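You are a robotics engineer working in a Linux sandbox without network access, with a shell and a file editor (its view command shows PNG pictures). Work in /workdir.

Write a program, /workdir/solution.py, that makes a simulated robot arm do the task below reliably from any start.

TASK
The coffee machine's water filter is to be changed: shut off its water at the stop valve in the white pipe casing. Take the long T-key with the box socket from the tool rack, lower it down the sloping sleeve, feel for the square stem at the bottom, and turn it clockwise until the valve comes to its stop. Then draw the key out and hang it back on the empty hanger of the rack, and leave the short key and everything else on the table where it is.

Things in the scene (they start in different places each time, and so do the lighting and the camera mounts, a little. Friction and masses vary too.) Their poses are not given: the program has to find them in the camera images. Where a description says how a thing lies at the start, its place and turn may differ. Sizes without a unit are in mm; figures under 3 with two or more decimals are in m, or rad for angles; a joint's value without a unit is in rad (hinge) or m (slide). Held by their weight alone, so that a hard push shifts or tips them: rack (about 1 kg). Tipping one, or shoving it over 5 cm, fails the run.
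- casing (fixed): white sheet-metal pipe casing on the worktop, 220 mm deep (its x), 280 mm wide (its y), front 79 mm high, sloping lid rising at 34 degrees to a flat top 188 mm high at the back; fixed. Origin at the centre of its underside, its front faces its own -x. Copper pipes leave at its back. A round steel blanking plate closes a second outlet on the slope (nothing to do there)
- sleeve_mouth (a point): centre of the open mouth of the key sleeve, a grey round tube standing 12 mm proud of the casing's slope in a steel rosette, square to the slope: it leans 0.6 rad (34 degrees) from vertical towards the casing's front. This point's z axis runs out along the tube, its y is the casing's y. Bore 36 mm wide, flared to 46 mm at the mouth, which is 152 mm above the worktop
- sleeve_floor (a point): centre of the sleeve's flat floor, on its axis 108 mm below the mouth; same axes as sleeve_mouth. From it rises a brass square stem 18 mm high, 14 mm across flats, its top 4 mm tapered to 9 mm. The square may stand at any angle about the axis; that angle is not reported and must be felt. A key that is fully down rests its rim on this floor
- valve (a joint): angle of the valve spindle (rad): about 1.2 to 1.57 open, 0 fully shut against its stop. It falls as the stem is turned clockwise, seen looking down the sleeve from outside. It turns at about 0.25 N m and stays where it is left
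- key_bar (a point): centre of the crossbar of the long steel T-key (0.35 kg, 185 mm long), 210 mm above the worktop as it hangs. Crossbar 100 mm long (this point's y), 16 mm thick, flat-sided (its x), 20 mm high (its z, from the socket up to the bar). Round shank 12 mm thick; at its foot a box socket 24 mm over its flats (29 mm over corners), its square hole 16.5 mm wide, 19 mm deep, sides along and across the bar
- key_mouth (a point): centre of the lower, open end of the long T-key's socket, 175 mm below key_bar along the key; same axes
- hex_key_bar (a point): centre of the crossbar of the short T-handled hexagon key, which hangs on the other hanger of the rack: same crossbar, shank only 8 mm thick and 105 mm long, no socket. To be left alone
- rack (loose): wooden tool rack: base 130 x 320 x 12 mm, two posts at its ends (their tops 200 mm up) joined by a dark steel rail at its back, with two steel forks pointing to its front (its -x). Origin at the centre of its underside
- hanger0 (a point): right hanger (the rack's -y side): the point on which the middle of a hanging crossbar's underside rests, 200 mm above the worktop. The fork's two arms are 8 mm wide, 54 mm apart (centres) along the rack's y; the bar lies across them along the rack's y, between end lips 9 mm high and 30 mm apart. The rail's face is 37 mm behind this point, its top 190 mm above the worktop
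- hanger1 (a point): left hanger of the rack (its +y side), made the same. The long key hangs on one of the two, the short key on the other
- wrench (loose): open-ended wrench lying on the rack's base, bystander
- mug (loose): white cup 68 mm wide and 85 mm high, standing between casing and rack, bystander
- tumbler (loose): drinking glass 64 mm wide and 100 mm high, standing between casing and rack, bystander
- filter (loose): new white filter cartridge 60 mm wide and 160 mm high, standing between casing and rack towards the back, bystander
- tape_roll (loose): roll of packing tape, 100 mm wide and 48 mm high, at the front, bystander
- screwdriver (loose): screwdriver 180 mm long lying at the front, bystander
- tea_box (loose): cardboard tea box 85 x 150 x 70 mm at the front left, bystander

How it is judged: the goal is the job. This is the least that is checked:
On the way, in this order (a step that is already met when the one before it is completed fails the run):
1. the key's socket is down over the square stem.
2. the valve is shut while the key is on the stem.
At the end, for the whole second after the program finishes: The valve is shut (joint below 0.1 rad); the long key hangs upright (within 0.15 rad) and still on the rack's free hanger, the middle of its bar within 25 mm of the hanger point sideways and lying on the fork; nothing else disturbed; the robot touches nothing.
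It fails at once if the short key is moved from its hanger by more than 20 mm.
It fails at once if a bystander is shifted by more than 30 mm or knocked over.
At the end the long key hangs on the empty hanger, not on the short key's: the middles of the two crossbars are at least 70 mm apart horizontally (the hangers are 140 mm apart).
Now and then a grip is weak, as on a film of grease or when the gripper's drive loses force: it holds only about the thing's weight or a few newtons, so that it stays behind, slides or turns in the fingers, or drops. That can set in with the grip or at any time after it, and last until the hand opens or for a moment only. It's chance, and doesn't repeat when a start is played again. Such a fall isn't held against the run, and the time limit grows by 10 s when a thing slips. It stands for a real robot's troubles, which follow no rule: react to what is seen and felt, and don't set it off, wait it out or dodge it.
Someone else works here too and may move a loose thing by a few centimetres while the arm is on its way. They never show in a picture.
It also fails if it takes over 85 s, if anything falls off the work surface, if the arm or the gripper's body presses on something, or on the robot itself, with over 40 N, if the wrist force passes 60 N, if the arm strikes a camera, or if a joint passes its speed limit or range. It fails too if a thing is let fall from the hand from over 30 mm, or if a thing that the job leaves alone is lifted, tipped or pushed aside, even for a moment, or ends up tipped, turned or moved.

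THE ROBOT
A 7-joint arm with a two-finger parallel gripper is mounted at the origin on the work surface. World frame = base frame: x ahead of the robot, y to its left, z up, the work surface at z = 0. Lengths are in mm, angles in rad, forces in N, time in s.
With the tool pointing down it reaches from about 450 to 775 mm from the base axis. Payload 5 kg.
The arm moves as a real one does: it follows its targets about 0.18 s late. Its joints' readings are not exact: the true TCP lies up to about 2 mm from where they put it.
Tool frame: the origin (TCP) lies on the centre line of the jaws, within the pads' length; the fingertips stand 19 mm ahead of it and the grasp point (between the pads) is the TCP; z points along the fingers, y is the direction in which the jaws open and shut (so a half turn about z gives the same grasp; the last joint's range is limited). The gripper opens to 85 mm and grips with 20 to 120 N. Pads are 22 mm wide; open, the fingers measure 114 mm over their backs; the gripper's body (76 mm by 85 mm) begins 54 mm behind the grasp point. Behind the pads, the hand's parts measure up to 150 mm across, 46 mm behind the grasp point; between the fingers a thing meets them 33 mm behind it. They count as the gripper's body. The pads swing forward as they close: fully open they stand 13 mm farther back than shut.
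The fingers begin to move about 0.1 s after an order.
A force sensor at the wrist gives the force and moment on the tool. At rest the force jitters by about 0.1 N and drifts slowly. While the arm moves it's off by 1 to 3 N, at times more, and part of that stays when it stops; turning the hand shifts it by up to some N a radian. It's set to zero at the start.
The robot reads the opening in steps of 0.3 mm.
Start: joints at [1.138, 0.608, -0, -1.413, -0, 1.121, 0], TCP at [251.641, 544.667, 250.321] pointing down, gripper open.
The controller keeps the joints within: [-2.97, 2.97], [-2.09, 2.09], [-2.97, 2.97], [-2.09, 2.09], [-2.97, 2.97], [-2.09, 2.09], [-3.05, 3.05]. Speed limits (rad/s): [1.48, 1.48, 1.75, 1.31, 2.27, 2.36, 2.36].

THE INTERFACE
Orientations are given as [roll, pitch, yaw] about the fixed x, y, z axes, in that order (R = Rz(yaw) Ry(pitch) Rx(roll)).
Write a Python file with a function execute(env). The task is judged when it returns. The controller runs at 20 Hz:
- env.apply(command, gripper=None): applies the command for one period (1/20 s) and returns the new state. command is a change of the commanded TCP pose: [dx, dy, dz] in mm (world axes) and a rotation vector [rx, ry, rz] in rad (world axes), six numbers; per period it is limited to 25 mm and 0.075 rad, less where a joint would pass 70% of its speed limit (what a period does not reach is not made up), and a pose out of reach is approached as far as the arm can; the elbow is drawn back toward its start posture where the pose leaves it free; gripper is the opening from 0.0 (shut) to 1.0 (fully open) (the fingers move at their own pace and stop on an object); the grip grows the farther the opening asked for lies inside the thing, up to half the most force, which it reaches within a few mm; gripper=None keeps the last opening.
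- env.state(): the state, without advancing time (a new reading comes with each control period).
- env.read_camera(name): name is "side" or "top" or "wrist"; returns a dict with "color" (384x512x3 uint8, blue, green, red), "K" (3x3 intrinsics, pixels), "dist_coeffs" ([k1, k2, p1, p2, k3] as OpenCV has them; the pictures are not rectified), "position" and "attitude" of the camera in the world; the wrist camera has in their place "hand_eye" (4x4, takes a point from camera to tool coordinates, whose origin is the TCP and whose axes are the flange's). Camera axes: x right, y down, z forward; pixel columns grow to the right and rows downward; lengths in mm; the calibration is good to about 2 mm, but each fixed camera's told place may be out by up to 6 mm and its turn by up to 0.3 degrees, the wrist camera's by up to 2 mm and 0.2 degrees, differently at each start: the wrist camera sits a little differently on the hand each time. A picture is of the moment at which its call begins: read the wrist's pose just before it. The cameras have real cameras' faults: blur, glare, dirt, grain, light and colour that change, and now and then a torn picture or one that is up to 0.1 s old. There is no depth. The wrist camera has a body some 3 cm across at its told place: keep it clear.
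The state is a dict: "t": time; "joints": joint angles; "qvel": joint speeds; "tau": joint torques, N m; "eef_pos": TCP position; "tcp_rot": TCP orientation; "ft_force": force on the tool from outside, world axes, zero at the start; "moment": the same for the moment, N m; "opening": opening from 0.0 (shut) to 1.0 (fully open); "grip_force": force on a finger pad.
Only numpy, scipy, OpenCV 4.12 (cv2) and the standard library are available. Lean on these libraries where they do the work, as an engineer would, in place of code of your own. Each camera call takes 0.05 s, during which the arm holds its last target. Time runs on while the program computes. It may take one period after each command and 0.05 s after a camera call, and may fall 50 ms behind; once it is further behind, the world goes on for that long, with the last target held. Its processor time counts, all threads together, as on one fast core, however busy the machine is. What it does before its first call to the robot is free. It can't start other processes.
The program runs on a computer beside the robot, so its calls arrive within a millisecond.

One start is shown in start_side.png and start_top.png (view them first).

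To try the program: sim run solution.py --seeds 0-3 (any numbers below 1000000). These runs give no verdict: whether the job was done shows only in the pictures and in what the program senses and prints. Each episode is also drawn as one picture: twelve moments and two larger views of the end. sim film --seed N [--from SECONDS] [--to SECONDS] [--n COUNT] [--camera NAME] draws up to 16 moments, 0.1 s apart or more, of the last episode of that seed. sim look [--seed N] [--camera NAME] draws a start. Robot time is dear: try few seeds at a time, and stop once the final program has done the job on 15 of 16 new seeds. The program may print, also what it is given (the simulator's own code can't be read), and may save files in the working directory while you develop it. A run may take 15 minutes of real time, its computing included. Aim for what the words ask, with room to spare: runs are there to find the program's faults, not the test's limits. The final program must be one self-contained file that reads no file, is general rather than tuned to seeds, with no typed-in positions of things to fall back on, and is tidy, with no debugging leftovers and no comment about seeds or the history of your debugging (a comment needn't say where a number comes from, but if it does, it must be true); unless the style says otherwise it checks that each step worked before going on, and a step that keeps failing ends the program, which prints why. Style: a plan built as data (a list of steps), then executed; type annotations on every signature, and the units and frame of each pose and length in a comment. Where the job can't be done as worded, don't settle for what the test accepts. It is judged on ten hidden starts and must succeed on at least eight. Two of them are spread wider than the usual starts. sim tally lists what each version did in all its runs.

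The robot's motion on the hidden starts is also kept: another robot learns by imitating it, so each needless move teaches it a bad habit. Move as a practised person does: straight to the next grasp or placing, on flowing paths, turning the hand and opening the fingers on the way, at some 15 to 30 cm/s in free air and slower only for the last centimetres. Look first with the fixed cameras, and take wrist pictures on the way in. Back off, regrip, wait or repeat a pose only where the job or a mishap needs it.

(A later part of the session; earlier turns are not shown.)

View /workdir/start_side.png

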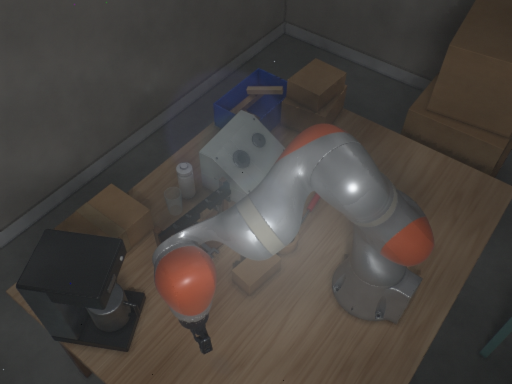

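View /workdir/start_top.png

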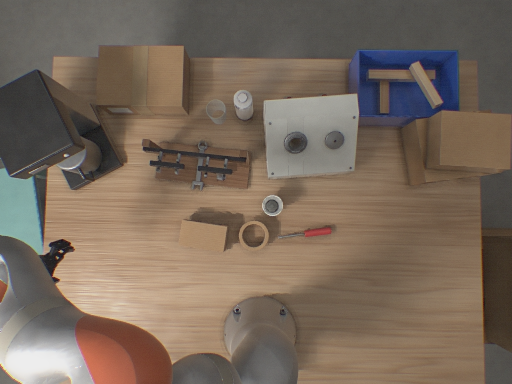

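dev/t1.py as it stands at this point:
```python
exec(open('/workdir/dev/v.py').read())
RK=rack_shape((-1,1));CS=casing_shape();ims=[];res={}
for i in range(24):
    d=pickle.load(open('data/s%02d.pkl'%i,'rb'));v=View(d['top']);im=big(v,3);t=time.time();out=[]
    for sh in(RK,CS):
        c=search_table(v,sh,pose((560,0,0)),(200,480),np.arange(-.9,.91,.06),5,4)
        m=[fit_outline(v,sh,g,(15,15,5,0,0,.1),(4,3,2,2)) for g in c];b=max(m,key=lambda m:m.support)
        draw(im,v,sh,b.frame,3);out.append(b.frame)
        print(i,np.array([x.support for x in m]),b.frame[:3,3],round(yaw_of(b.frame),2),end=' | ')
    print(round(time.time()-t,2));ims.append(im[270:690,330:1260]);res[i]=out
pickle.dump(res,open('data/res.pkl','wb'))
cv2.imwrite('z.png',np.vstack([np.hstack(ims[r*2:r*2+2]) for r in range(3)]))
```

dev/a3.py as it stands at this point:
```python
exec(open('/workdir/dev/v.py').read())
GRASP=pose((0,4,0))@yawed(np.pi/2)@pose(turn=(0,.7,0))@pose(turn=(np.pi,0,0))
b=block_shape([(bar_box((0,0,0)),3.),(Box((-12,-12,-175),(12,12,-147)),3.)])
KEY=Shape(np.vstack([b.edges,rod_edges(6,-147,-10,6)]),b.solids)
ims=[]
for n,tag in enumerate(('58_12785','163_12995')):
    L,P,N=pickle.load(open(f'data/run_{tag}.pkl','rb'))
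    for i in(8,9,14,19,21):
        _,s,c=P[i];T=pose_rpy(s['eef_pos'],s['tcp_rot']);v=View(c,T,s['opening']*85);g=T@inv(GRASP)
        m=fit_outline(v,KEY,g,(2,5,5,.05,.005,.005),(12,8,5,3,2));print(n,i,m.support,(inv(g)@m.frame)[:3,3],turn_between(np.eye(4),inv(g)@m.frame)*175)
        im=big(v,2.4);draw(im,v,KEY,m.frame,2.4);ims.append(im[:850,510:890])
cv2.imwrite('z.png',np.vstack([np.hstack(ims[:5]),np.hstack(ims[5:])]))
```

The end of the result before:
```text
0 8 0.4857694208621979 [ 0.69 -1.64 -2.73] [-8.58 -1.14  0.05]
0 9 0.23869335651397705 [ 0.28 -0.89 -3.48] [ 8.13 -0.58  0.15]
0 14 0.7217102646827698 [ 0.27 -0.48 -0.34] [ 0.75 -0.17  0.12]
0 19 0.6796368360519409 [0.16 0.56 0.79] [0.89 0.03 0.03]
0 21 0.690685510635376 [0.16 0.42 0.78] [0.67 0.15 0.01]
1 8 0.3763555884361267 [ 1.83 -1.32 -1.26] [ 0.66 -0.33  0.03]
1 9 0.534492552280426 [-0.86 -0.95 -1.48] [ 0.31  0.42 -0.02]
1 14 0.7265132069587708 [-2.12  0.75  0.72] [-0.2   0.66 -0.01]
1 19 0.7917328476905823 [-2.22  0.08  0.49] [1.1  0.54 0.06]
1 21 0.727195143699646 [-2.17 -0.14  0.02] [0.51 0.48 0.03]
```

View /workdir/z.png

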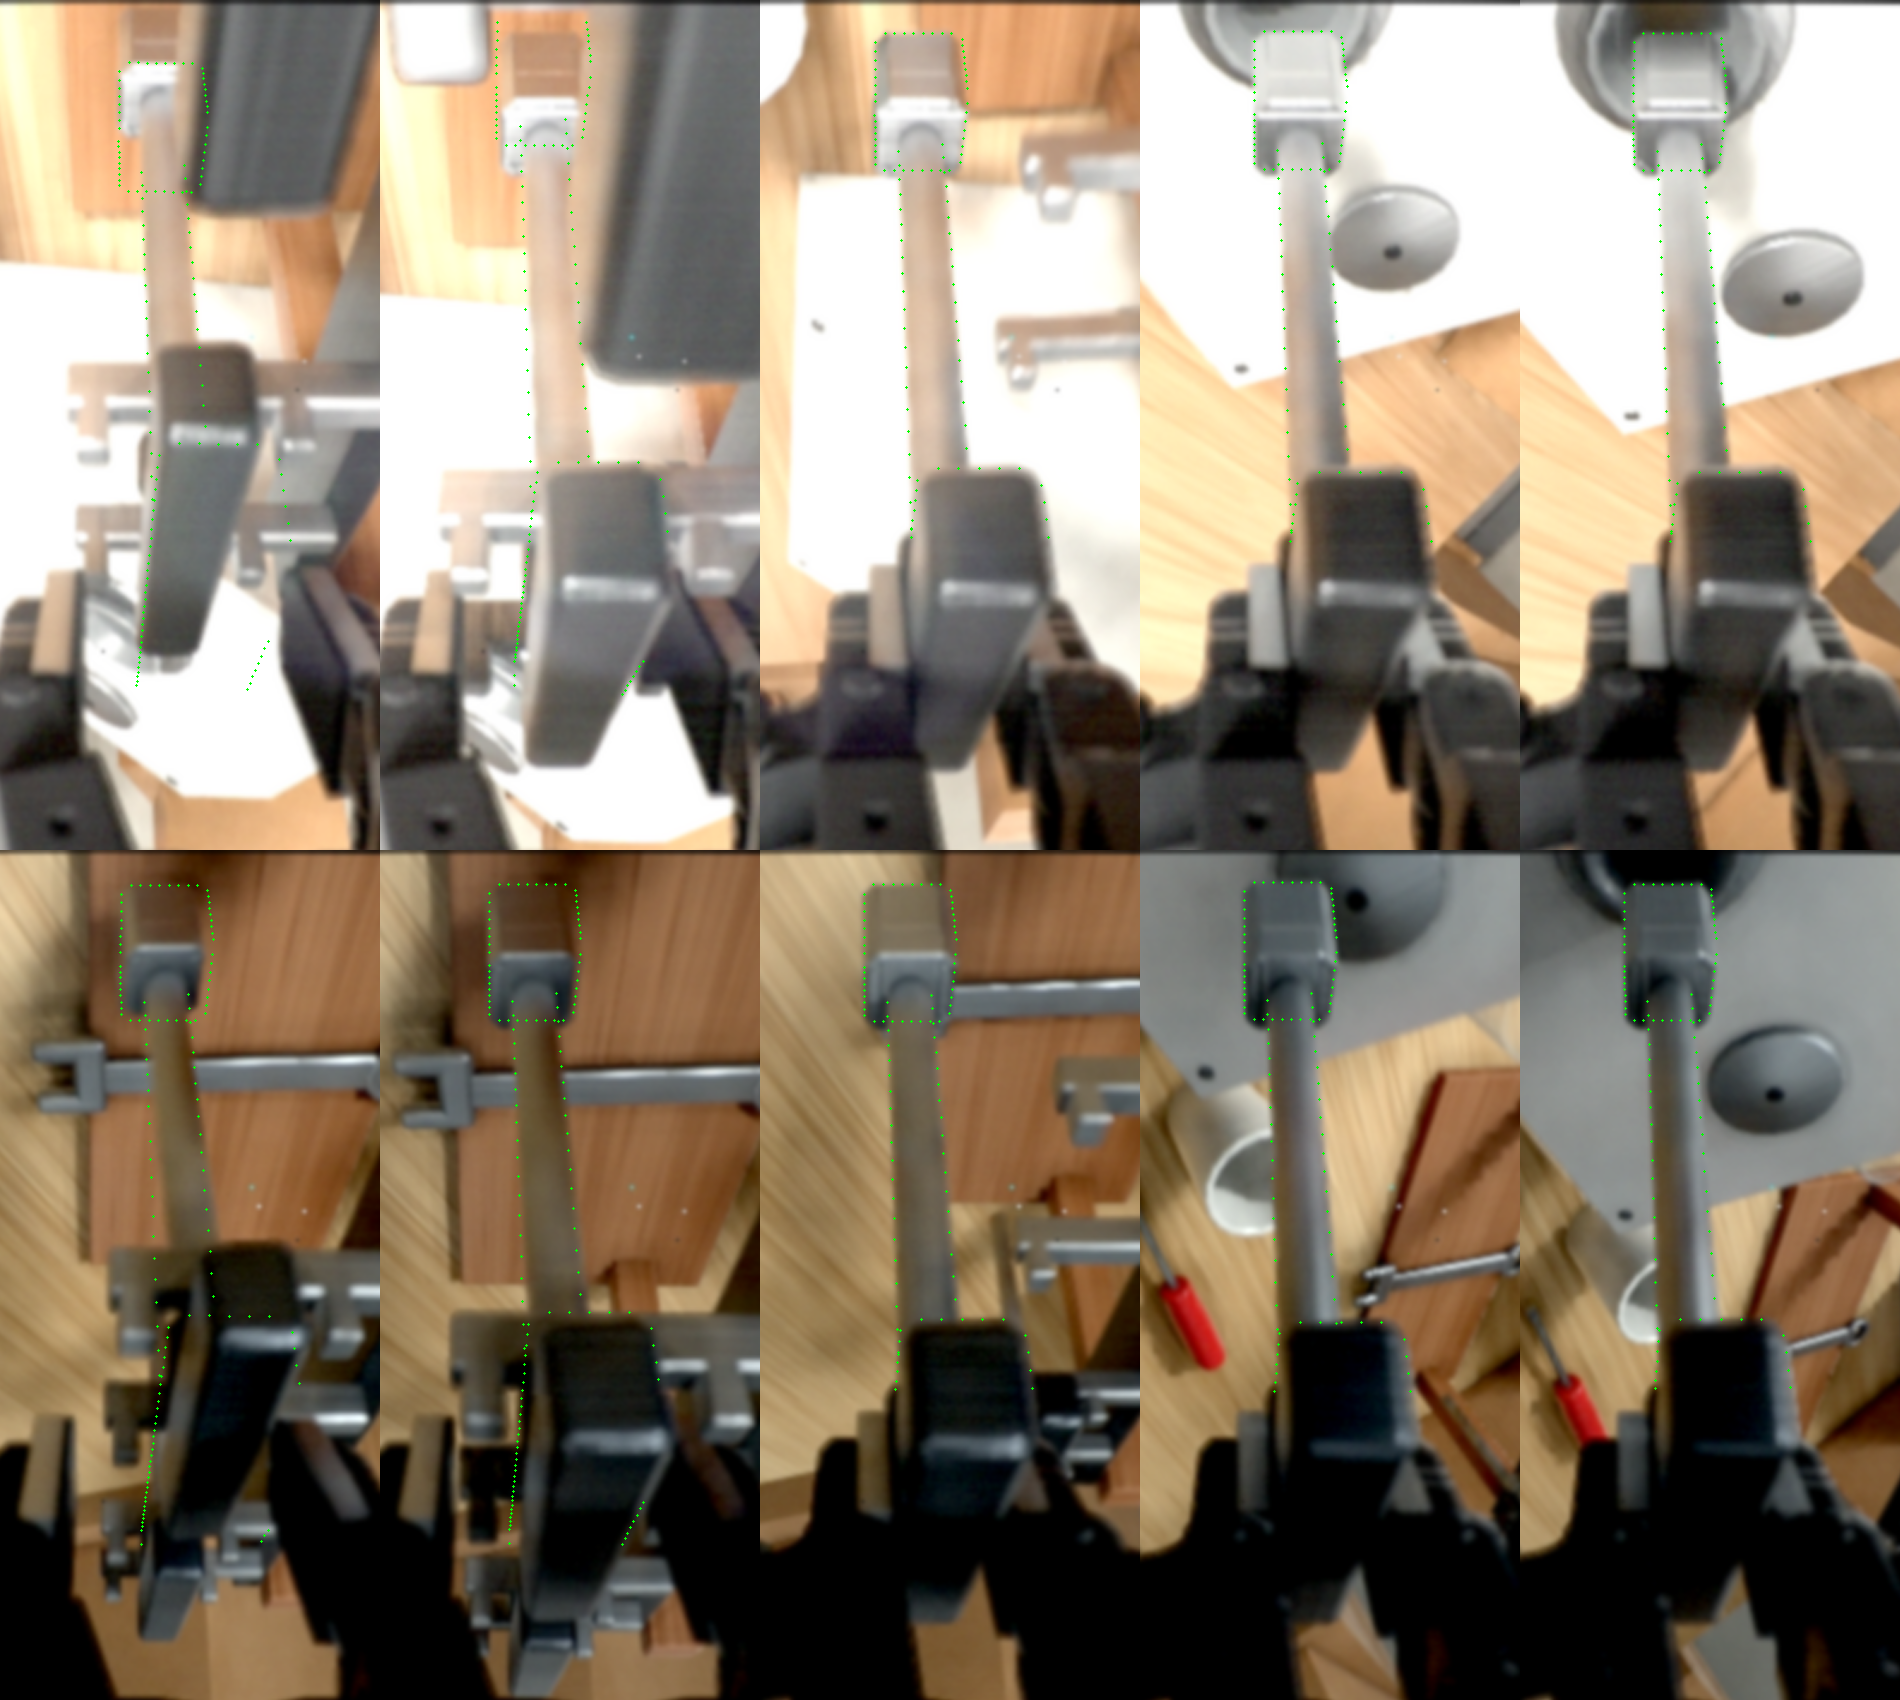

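```bash
cd /workdir; cat > dev/a4.py <<'E'
exec(open('/workdir/dev/v.py').read())
res=pickle.load(open('data/res.pkl','rb'))
def G(al):return pose((0,4,0))@yawed(np.pi/2)@pose(turn=(0,al,0))@pose(turn=(np.pi,0,0))
sp=lambda T:np.linalg.norm(place(T,(0,0,-280.4))-(0,0,360))
print('q4 lim',np.sqrt(420**2+400**2+2*420*400*np.cos(2.09)))
ph=np.arange(-2.2,2.2,.02)
for i in range(24):
    S=res[i][1]@SLEEVE;print('%2d'%i,S[:2,3].round(),end=' ')
    for al in(.7,.8):
        for d in(-30,108):
            ok=ph[[sp(S@pose((0,0,175-d))@yawed(p-np.pi/2)@G(al))>418 for p in ph]];print('[%.2f %.2f]'%(ok[0],ok[-1]),end=' ')
        print('|',end=' ')
    R=res[i][0];print(R[:2,3].round(),[[round(sp(R@pose((0,70*s,210))@yawed(t)@G(.7))) for t in(0,np.pi)] for s in(1,-1)])
E
python3 dev/a4.py
```

```text
q4 lim 411.92296043166175
 0 [ 519. -104.] [-1.26 1.22] [-1.56 1.52] | [-1.38 1.34] [-1.68 1.64] | [547. 195.] [[721, 551], [637, 541]]
 1 [484. 230.] [-0.98 1.72] [-1.24 1.98] | [-1.08 1.82] [-1.36 2.08] | [ 549. -252.] [[677, 609], [627, 639]]
 2 [ 563. -209.] [-1.98 1.36] [-2.20 1.68] | [-2.04 1.42] [-2.20 1.74] | [502. 204.] [[760, 462], [639, 383]]
 3 [568. 210.] [-1.06 2.18] [-1.18 2.18] | [-1.04 2.18] [-1.18 2.18] | [ 531. -272.] [[471, 682], [531, 793]]
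 4 [ 605. -196.] [-2.04 1.60] [-2.20 1.98] | [-2.10 1.66] [-2.20 2.04] | [531. 200.] [[661, 565], [600, 588]]
 5 [533. 274.] [-1.34 2.00] [-1.64 2.18] | [-1.40 2.06] [-1.72 2.18] | [ 516. -180.] [[639, 545], [578, 570]]
 6 [ 561. -192.] [-1.66 1.54] [-1.98 1.86] | [-1.72 1.62] [-2.06 1.94] | [580. 239.] [[775, 591], [688, 570]]
 7 [555. 324.] [-1.26 2.18] [-1.50 2.18] | [-1.26 2.18] [-1.50 2.18] | [ 538. -263.] [[599, 639], [588, 705]]
 8 [ 503. -244.] [-1.68 1.20] [-1.96 1.50] | [-1.76 1.28] [-2.06 1.60] | [482. 215.] [[696, 484], [598, 459]]
 9 [586. 324.] [-1.52 2.18] [-1.88 2.18] | [-1.54 2.18] [-1.90 2.18] | [ 591. -267.] [[553, 722], [596, 820]]
10 [ 609. -215.] [-2.20 1.58] [-2.20 1.96] | [-2.20 1.62] [-2.20 2.00] | [548. 276.] [[709, 607], [648, 624]]
11 [ 521. -232.] [-1.22 1.82] [-1.50 2.10] | [-1.30 1.88] [-1.60 2.18] | [408. 355.] [[715, 492], [614, 460]]
12 [563. 289.] [-1.22 2.18] [-1.46 2.18] | [-1.22 2.18] [-1.46 2.18] | [ 529. -153.] [[505, 612], [518, 700]]
13 [507. 291.] [-1.20 2.04] [-1.48 2.18] | [-1.26 2.12] [-1.56 2.18] | [ 599. -175.] [[707, 623], [652, 646]]
14 [568. 304.] [-1.44 2.18] [-1.76 2.18] | [-1.46 2.18] [-1.80 2.18] | [ 538. -266.] [[512, 673], [550, 772]]
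15 [ 540. -206.] [-1.94 1.20] [-2.20 1.50] | [-2.00 1.28] [-2.20 1.58] | [539. 161.] [[747, 507], [642, 463]]
16 [577. 268.] [-1.28 2.18] [-1.56 2.18] | [-1.30 2.18] [-1.58 2.18] | [ 522. -310.] [[482, 692], [541, 802]]
17 [ 590. -213.] [-2.20 1.40] [-2.20 1.72] | [-2.20 1.44] [-2.20 1.76] | [530. 146.] [[732, 495], [627, 455]]
18 [614. 309.] [-1.52 2.18] [-1.86 2.18] | [-1.48 2.18] [-1.82 2.18] | [ 513. -261.] [[581, 614], [566, 680]]
19 [563. 323.] [-1.28 2.18] [-1.50 2.18] | [-1.26 2.18] [-1.50 2.18] | [ 555. -209.] [[621, 620], [594, 675]]
20 [558. 270.] [-1.24 2.18] [-1.50 2.18] | [-1.26 2.18] [-1.56 2.18] | [ 465. -252.] [[460, 599], [485, 697]]
21 [ 603. -185.] [-2.00 1.60] [-2.20 1.94] | [-2.06 1.64] [-2.20 2.02] | [526. 270.] [[822, 502], [695, 403]]
22 [560. 326.] [-1.36 2.18] [-1.66 2.18] | [-1.38 2.18] [-1.68 2.18] | [ 524. -254.] [[470, 663], [521, 771]]
23 [ 589. -193.] [-2.00 1.50] [-2.20 1.84] | [-2.06 1.56] [-2.20 1.90] | [489. 296.] [[763, 510], [654, 458]]
```

```bash
cd /workdir; cat > dev/a5.py <<'E'
exec(open('/workdir/dev/v.py').read())
o=[]
for i in(3,9,18):
    d=pickle.load(open('data/s%02d.pkl'%i,'rb'))
    o.append(np.hstack([big(View(d['top']),3)[150:750,:600],big(View(d['side']),3)[552:,:600],big(View(d['top']),3)[100:700,936:]]))
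cv2.imwrite('z.png',np.vstack(o))
E
python3 dev/a5.py
```

View /workdir/z.png

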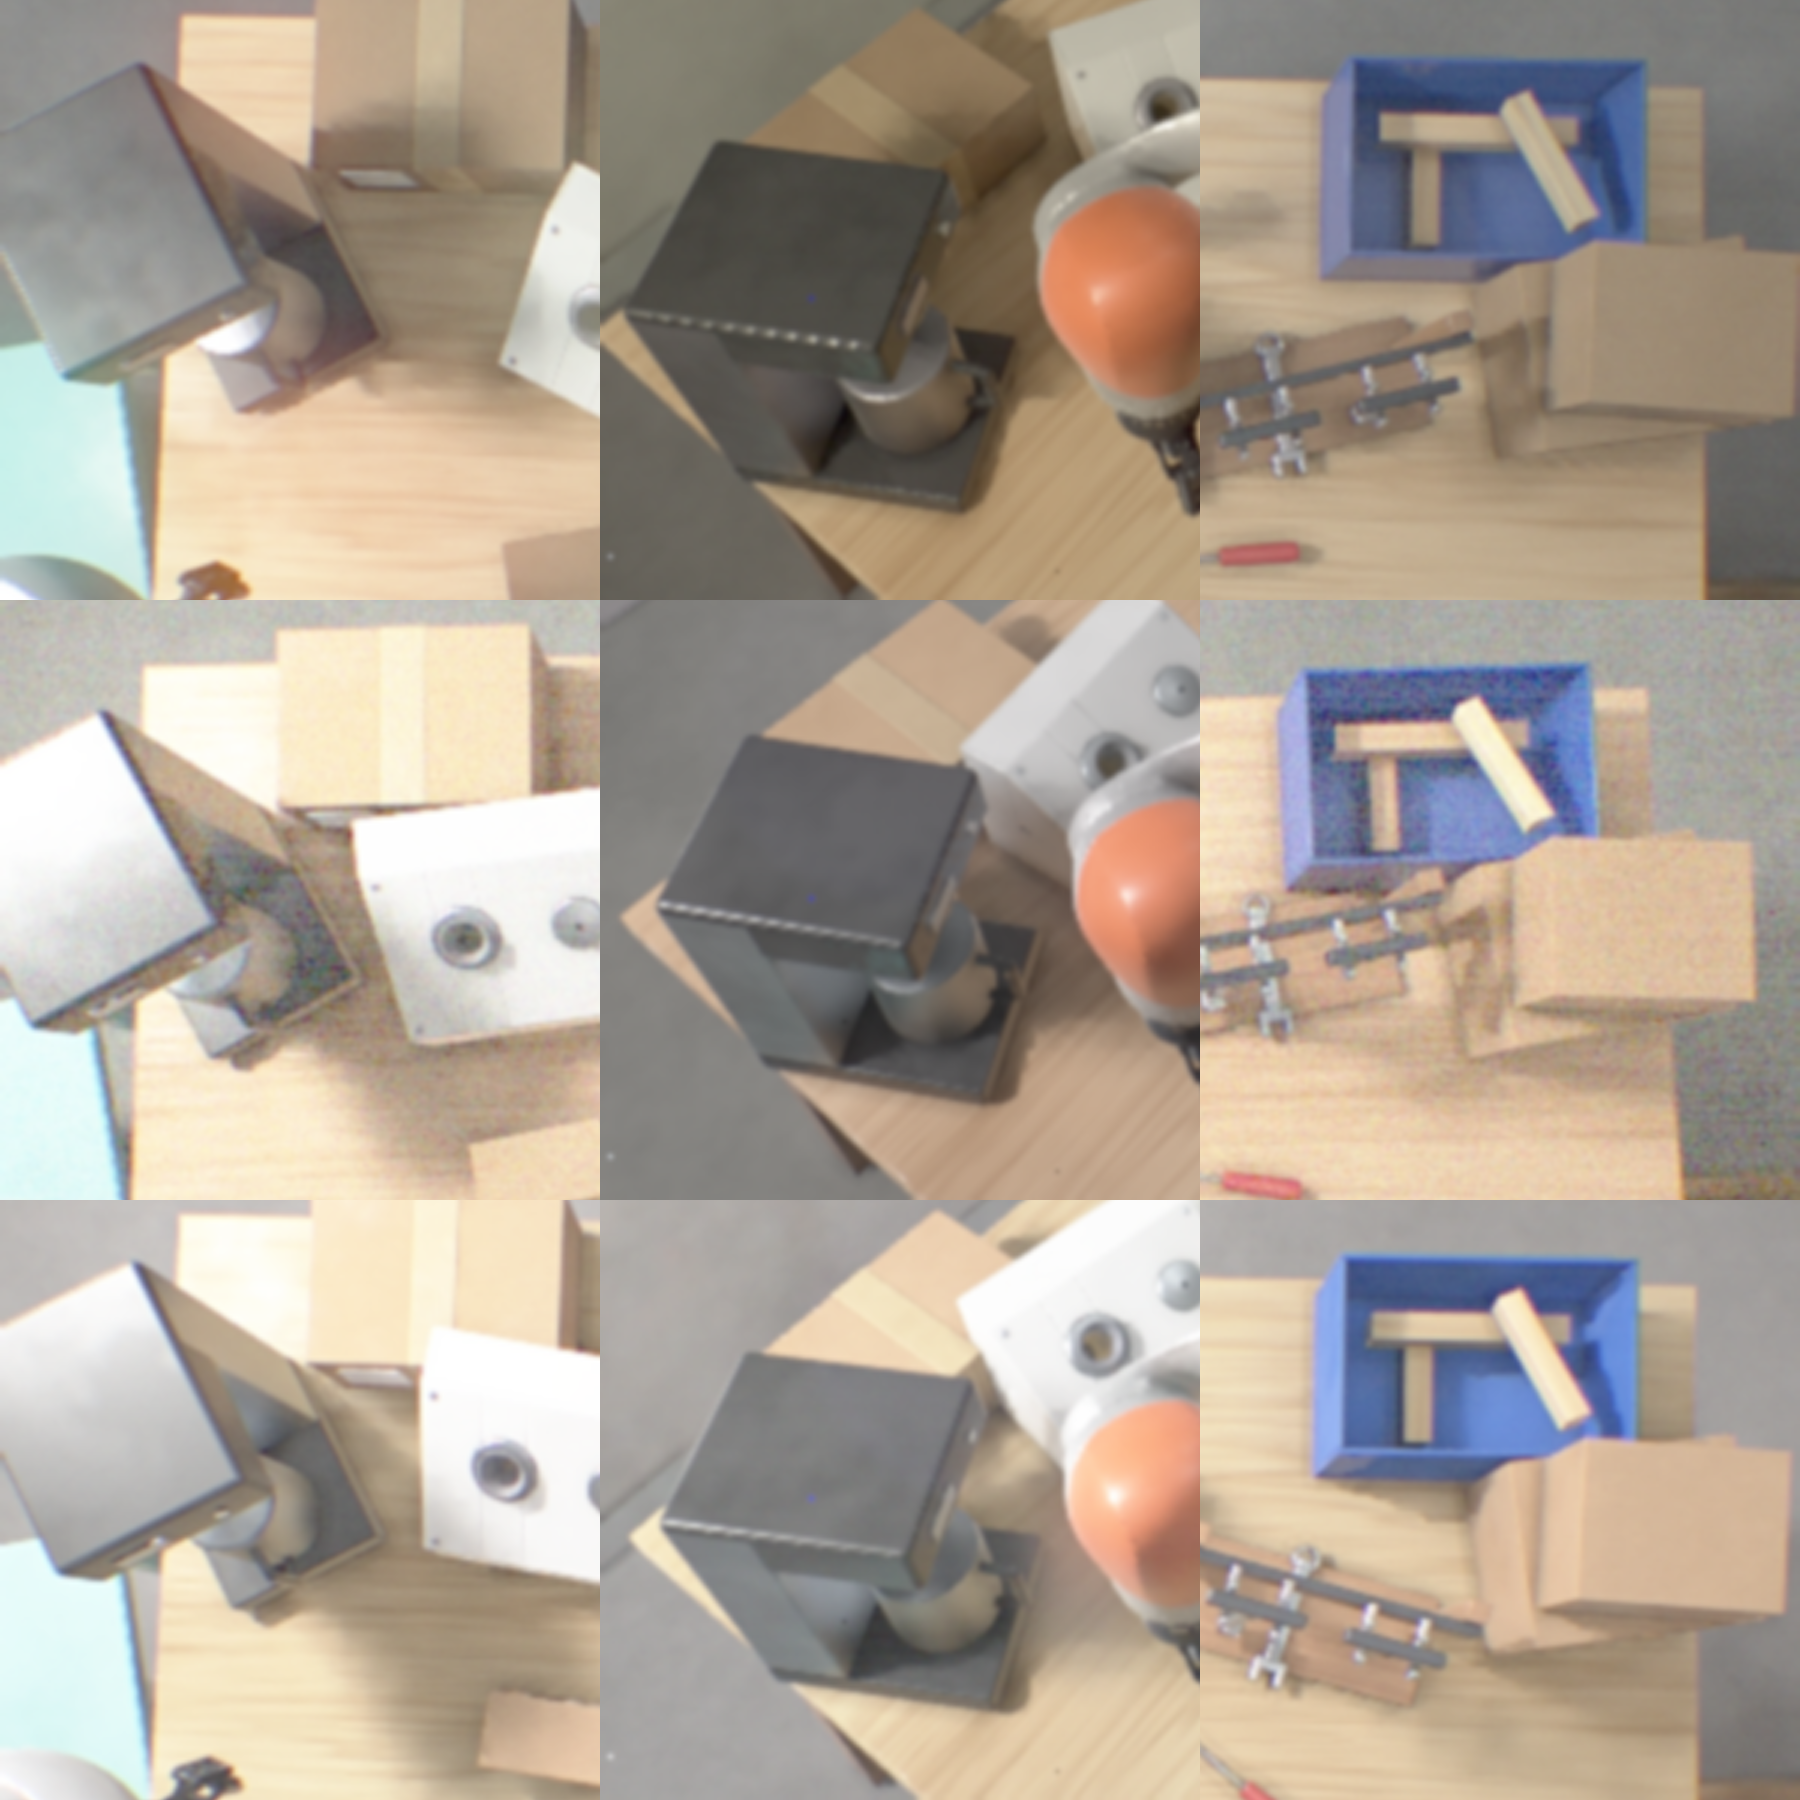

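```bash
cd /workdir; cat > dev/a6.py <<'E'
exec(open('/workdir/dev/v.py').read())
def tri(i,a,b):
    d=pickle.load(open('data/s%02d.pkl'%i,'rb'));P=[v.intrinsics@inv(v.camera)[:3] for v in(View(d['top']),View(d['side']))]
    X=cv2.triangulatePoints(*P,np.array(a,float).reshape(2,1),np.array(b,float).reshape(2,1))[:,0];return X[:3]/X[3]
for a,b in(((247,285),(948,172)),((66,375),(872,345)),((141,64),(718,143))):
    print(tri(3,(a[0]/3,(a[1]+150)/3),((b[0]-600)/3,(b[1]+552)/3)))
d=pickle.load(open('data/s03.pkl','rb'));cv2.imwrite('z.png',big(View(d['side']),4)[150:650,1000:1500])
v=View(d['top'])
for z in(150,200,250,300,350):
  for a in((1585,245),(1578,405)):
    r=v.camera[:3,:3]@inv(v.intrinsics)@[(a[0]-1200+936)/3,(a[1]+100)/3,1];p=v.camera[:3,3]+r*(z-v.camera[2,3])/r[2];print(p,View(d['side']).pixels(p)*4-(1000,150))
E
python3 dev/a6.py
```

View /workdir/z.png

```text
[568.59 486.21 337.26]
[487.31 645.58 333.5 ]
[766.2  592.67 332.8 ]
[ 718.74 -545.74  150.  ] [127.4  222.16]
[ 550.59 -538.53  150.  ] [257.05 287.5 ]
[ 705.43 -521.42  200.  ] [127.2  199.38]
[ 544.56 -514.52  200.  ] [254.55 262.79]
[ 692.13 -497.1   250.  ] [127.   175.32]
[ 538.53 -490.51  250.  ] [251.92 236.72]
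[ 678.82 -472.77  300.  ] [126.78 149.87]
[ 532.5  -466.49  300.  ] [249.14 209.19]
[ 665.52 -448.45  350.  ] [126.55 122.91]
[ 526.46 -442.48  350.  ] [246.19 180.05]
```

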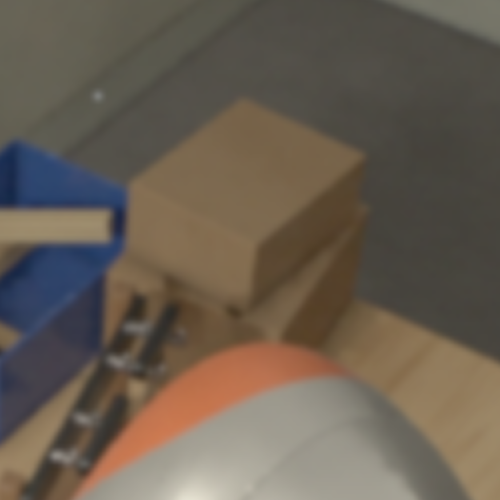

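```bash
cd /workdir; cat > dev/a7.py <<'E'
exec(open('/workdir/dev/v.py').read())
from scipy.optimize import least_squares
np.set_printoptions(precision=3)
GRASP=pose((0,4,0))@yawed(np.pi/2)@pose(turn=(0,.7,0))@pose(turn=(np.pi,0,0))
for n,tag in enumerate(('58_12785','163_12995')):
    L,P,N=pickle.load(open(f'data/run_{tag}.pkl','rb'));tt={x[0]:x[1] for x in N}
    t=np.array([s['t'] for _,_,s in L]);cmd=np.cumsum([c[:3] for c,_,_ in L],0)+P[0][1]['eef_pos']
    T=np.array([pose_rpy(s['eef_pos'],s['tcp_rot']) for _,_,s in L]);F=np.array([s['ft_force'] for _,_,s in L]);M=np.array([s['moment'] for _,_,s in L])
    free=(t>tt['lift']+.8)&(t<=tt['in']);print('W',F[free].mean(0)-F[(t<tt['lift']-1.2)&(t>1)].mean(0))
    A=np.stack([np.cross(T[:,:3,j],-UP) for j in range(3)]+[np.tile(np.eye(3)[j],(len(t),1)) for j in range(3)],2)
    w=np.linalg.lstsq(np.r_[A[free].reshape(-1,6),np.eye(6)[3:]*3],np.r_[M[free].ravel(),0,0,0],rcond=None)[0];print(w,(M-A@w)[free].std(0));Mc=M-A@w
    K=T@inv(GRASP)
    for nm,k in(('lat',(t>tt['lat'])&(t<tt['down'])),('floor',(t>26.8)&(t<29.3))):
        def r(x):
            rr=(K[k,:3,3]-x[1]*K[k,:3,2]-T[k,:3,3]+x[0]*T[k,:3,2])/1e3
            return np.r_[(Mc[k]-np.cross(rr,F[k]-x[2:5])-x[5]*K[k,:3,2]).ravel(),(x[1]-168)*.1]
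        x=least_squares(r,[154,170,0,0,-3,0]);print(nm,x.x,x.fun.std())
    k=np.where((t>tt['in']+.2)&(t<tt['down']))[0];X=T[:,:3,3]
    B=np.stack([(cmd[k]-X[k-1]).ravel(),(cmd[k-1]-X[k-1]).ravel(),(X[k-1]-X[k-2]).ravel()],1);print(np.linalg.lstsq(B,(X[k]-X[k-1]).ravel(),rcond=None)[0])
    k=np.where(t>tt['in']+.01)[0][0];print(np.linalg.norm(np.diff(X[k-1:k+10],axis=0),axis=1),np.linalg.norm(np.diff(cmd[k-1:k+10],axis=0),axis=1))
    k=(t>tt['lift']-.7)&(t<tt['lift']+1.0);print(np.c_[t,X[:,2],F,Mc,[(s['opening']*85,s['grip_force']) for _,_,s in L]][k].round(2))
E
python3 dev/a7.py
```

```text
W [ 0.33  -0.549 -3.348]
[ 0.08  -0.026  1.979 -0.003  0.023 -0.004] [0.058 0.019 0.017]
lat [ 141.581  167.437   96.628  -99.881 -242.115    0.014] 0.06864106479011399
floor [192.076 167.404   0.714  -0.975  -4.718   0.21 ] 0.1256469692728646
[0.01  0.165 0.388]
[0.104 0.311 0.766 1.155 1.456 1.658 1.79  1.872 1.937 1.955] [1.94 2.   2.   2.   2.   2.   2.   2.   2.   2.  ]
[[  3.53 211.76  -0.46   0.34  -1.39  -0.45   0.05  -0.02  38.02   0.  ]
 [  3.58 211.15  -0.72  -0.15  -0.92  -0.47   0.05  -0.01  38.02   0.  ]
 [  3.68 210.54  -0.63  -0.04  -0.92  -0.47   0.05  -0.01  38.02   0.  ]
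 [  3.73 210.41  -0.6   -0.07  -1.14  -0.47   0.04  -0.01  38.02   0.  ]
 [  3.78 210.32  -0.65  -0.4   -1.07  -0.47   0.05  -0.    32.13   0.  ]
 [  3.83 210.28  -0.68  -0.35  -0.94  -0.48   0.05  -0.01  24.9    0.  ]
 [  3.88 210.25   3.2   -1.11  -0.23  -0.83  -0.74   0.71  17.4    2.65]
 [  3.93 210.35  -0.33  -0.26   1.26  -0.81  -0.04   0.05  14.99  59.69]
 [  3.98 210.34  -0.58   0.     2.2   -0.83   0.06  -0.01  14.99  59.73]
 [  4.03 210.34  -0.8    0.07   2.31  -0.84   0.06  -0.01  14.99  59.75]
 [  4.08 210.34  -0.76  -0.     2.26  -0.84   0.07  -0.01  14.99  59.75]
 [  4.13 210.34  -0.59  -0.16   2.56  -0.85   0.08  -0.02  14.99  59.76]
 [  4.18 210.34  -0.77  -0.02   2.3   -0.86   0.09  -0.03  14.99  59.76]
 [  4.23 210.34  -0.68  -0.03   2.44  -0.87   0.1   -0.03  14.99  59.76]
 [  4.38 210.36  -0.9   -0.37   1.57  -0.81   0.11  -0.05  14.99  59.78]
 [  4.43 210.56  -0.76   0.19  -5.59   0.07   0.01  -0.01  14.99  59.06]
 [  4.48 211.67  -0.52   0.3   -5.65   0.05   0.01  -0.    14.99  59.06]
 [  4.53 213.96   0.08   0.33  -5.62   0.03  -0.01   0.02  14.99  59.06]
 [  4.58 217.16   0.14  -0.34  -5.19   0.01  -0.01   0.02  14.99  59.06]
 [  4.68 224.38  -0.78  -1.21  -3.59  -0.02   0.01   0.01  14.99  59.06]
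 [  4.73 227.51   0.39  -0.57  -4.58   0.02  -0.02   0.02  14.99  59.06]
 [  4.78 231.14  -0.34  -0.81  -5.97   0.05  -0.02   0.02  14.99  59.04]
 [  4.83 235.91   0.76  -0.4   -6.24   0.06  -0.07   0.05  14.99  59.03]
 [  4.88 241.97   1.29  -0.79  -5.04   0.06  -0.07   0.06  14.99  59.03]
 [  4.98 255.94   1.44   0.37  -3.7    0.03  -0.13   0.07  14.99  58.88]
 [  5.03 262.07   0.9    0.23  -5.36   0.08  -0.05   0.04  14.99  58.82]
 [  5.08 268.65   0.11   0.95  -6.14   0.09  -0.02   0.02  14.99  58.82]
 [  5.13 275.65  -1.76   0.64  -6.15   0.08   0.     0.01  14.99  58.82]
 [  5.18 282.72  -0.74  -0.92  -4.9    0.06   0.03  -0.01  14.99  58.81]]
W [-0.253 -0.457 -3.563]
[ 0.101 -0.028  2.025 -0.001  0.014  0.011] [0.052 0.02  0.019]
lat [179.148 167.63   18.97   -9.474 -40.287  -0.001] 0.06994202568317363
floor [198.22  167.351  -0.509   0.508  -4.539   0.208] 0.1210965830840349
[0.052 0.091 0.46 ]
[0.054 0.3   0.792 1.202 1.502 1.694 1.813 1.883 1.932 1.956] [1.953 2.    2.    2.    2.    2.    2.    2.    2.    2.   ]
[[  4.53 210.59   0.43   0.36  -0.22  -0.41   0.26  -0.01  38.02   0.  ]
 [  4.63 209.99   0.57   0.58   0.07  -0.41   0.26  -0.01  38.02   0.  ]
 [  4.68 209.85   0.29   0.65   0.09  -0.42   0.26  -0.01  38.02   0.  ]
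 [  4.73 209.78   0.2    0.48   0.08  -0.42   0.26  -0.01  32.13   0.  ]
 [  4.78 209.73   0.23   0.67   0.01  -0.41   0.27  -0.01  24.9    0.  ]
 [  4.83 209.72   1.41   0.43   0.32  -0.42   0.19   0.05  17.4    0.  ]
 [  4.88 209.79  -0.42   1.     1.73  -0.52   0.43  -0.09  14.99  59.88]
 [  4.93 209.77   0.34   0.79   2.8   -0.65   0.36  -0.03  14.99  60.02]
 [  4.98 209.77   0.16   0.57   2.88  -0.66   0.36  -0.03  14.99  60.02]
 [  5.03 209.77   0.45   0.8    2.79  -0.66   0.37  -0.03  14.99  60.05]
 [  5.08 209.77   0.29   1.03   2.92  -0.65   0.37  -0.03  14.99  60.02]
 [  5.13 209.77   0.5    0.96   2.93  -0.66   0.37  -0.04  14.99  60.05]
 [  5.18 209.77   0.37   0.9    3.02  -0.65   0.37  -0.04  14.99  60.04]
 [  5.33 209.78   0.34   0.79   1.97  -0.59   0.32  -0.01  14.99  60.02]
 [  5.38 210.     0.14   0.36  -4.51   0.08  -0.01  -0.01  14.99  59.3 ]
 [  5.43 211.07   0.41   0.14  -5.21   0.07  -0.02  -0.01  14.99  59.29]
 [  5.48 213.35   0.51   0.73  -4.67   0.05  -0.03   0.01  14.99  59.29]
 [  5.53 216.55   1.25   0.44  -3.98   0.02  -0.03   0.01  14.99  59.29]
 [  5.63 223.8    0.77   0.96  -3.13  -0.01   0.01   0.    14.99  59.3 ]
 [  5.68 226.93   0.83   0.62  -4.75   0.03  -0.03   0.02  14.99  59.29]
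 [  5.73 230.55   0.65   1.07  -4.67   0.04  -0.06   0.03  14.99  59.29]
 [  5.78 235.31   1.53   0.13  -5.77   0.03  -0.08   0.05  14.99  59.29]
 [  5.83 241.36   1.69  -0.11  -4.84   0.02  -0.09   0.06  14.99  59.29]
 [  5.93 255.29   0.58   0.34  -3.13  -0.03   0.02   0.    14.99  59.32]
 [  5.98 261.26  -0.62  -1.83  -4.61  -0.06  -0.03   0.05  14.99  59.31]
 [  6.03 267.39   1.12  -2.01  -2.54  -0.08  -0.02   0.05  14.99  59.31]
 [  6.08 273.54   2.23  -1.7   -2.93  -0.09  -0.01   0.05  14.99  59.28]
 [  6.13 279.42   1.52  -0.08  -3.77  -0.09   0.     0.04  14.99  59.24]]
```

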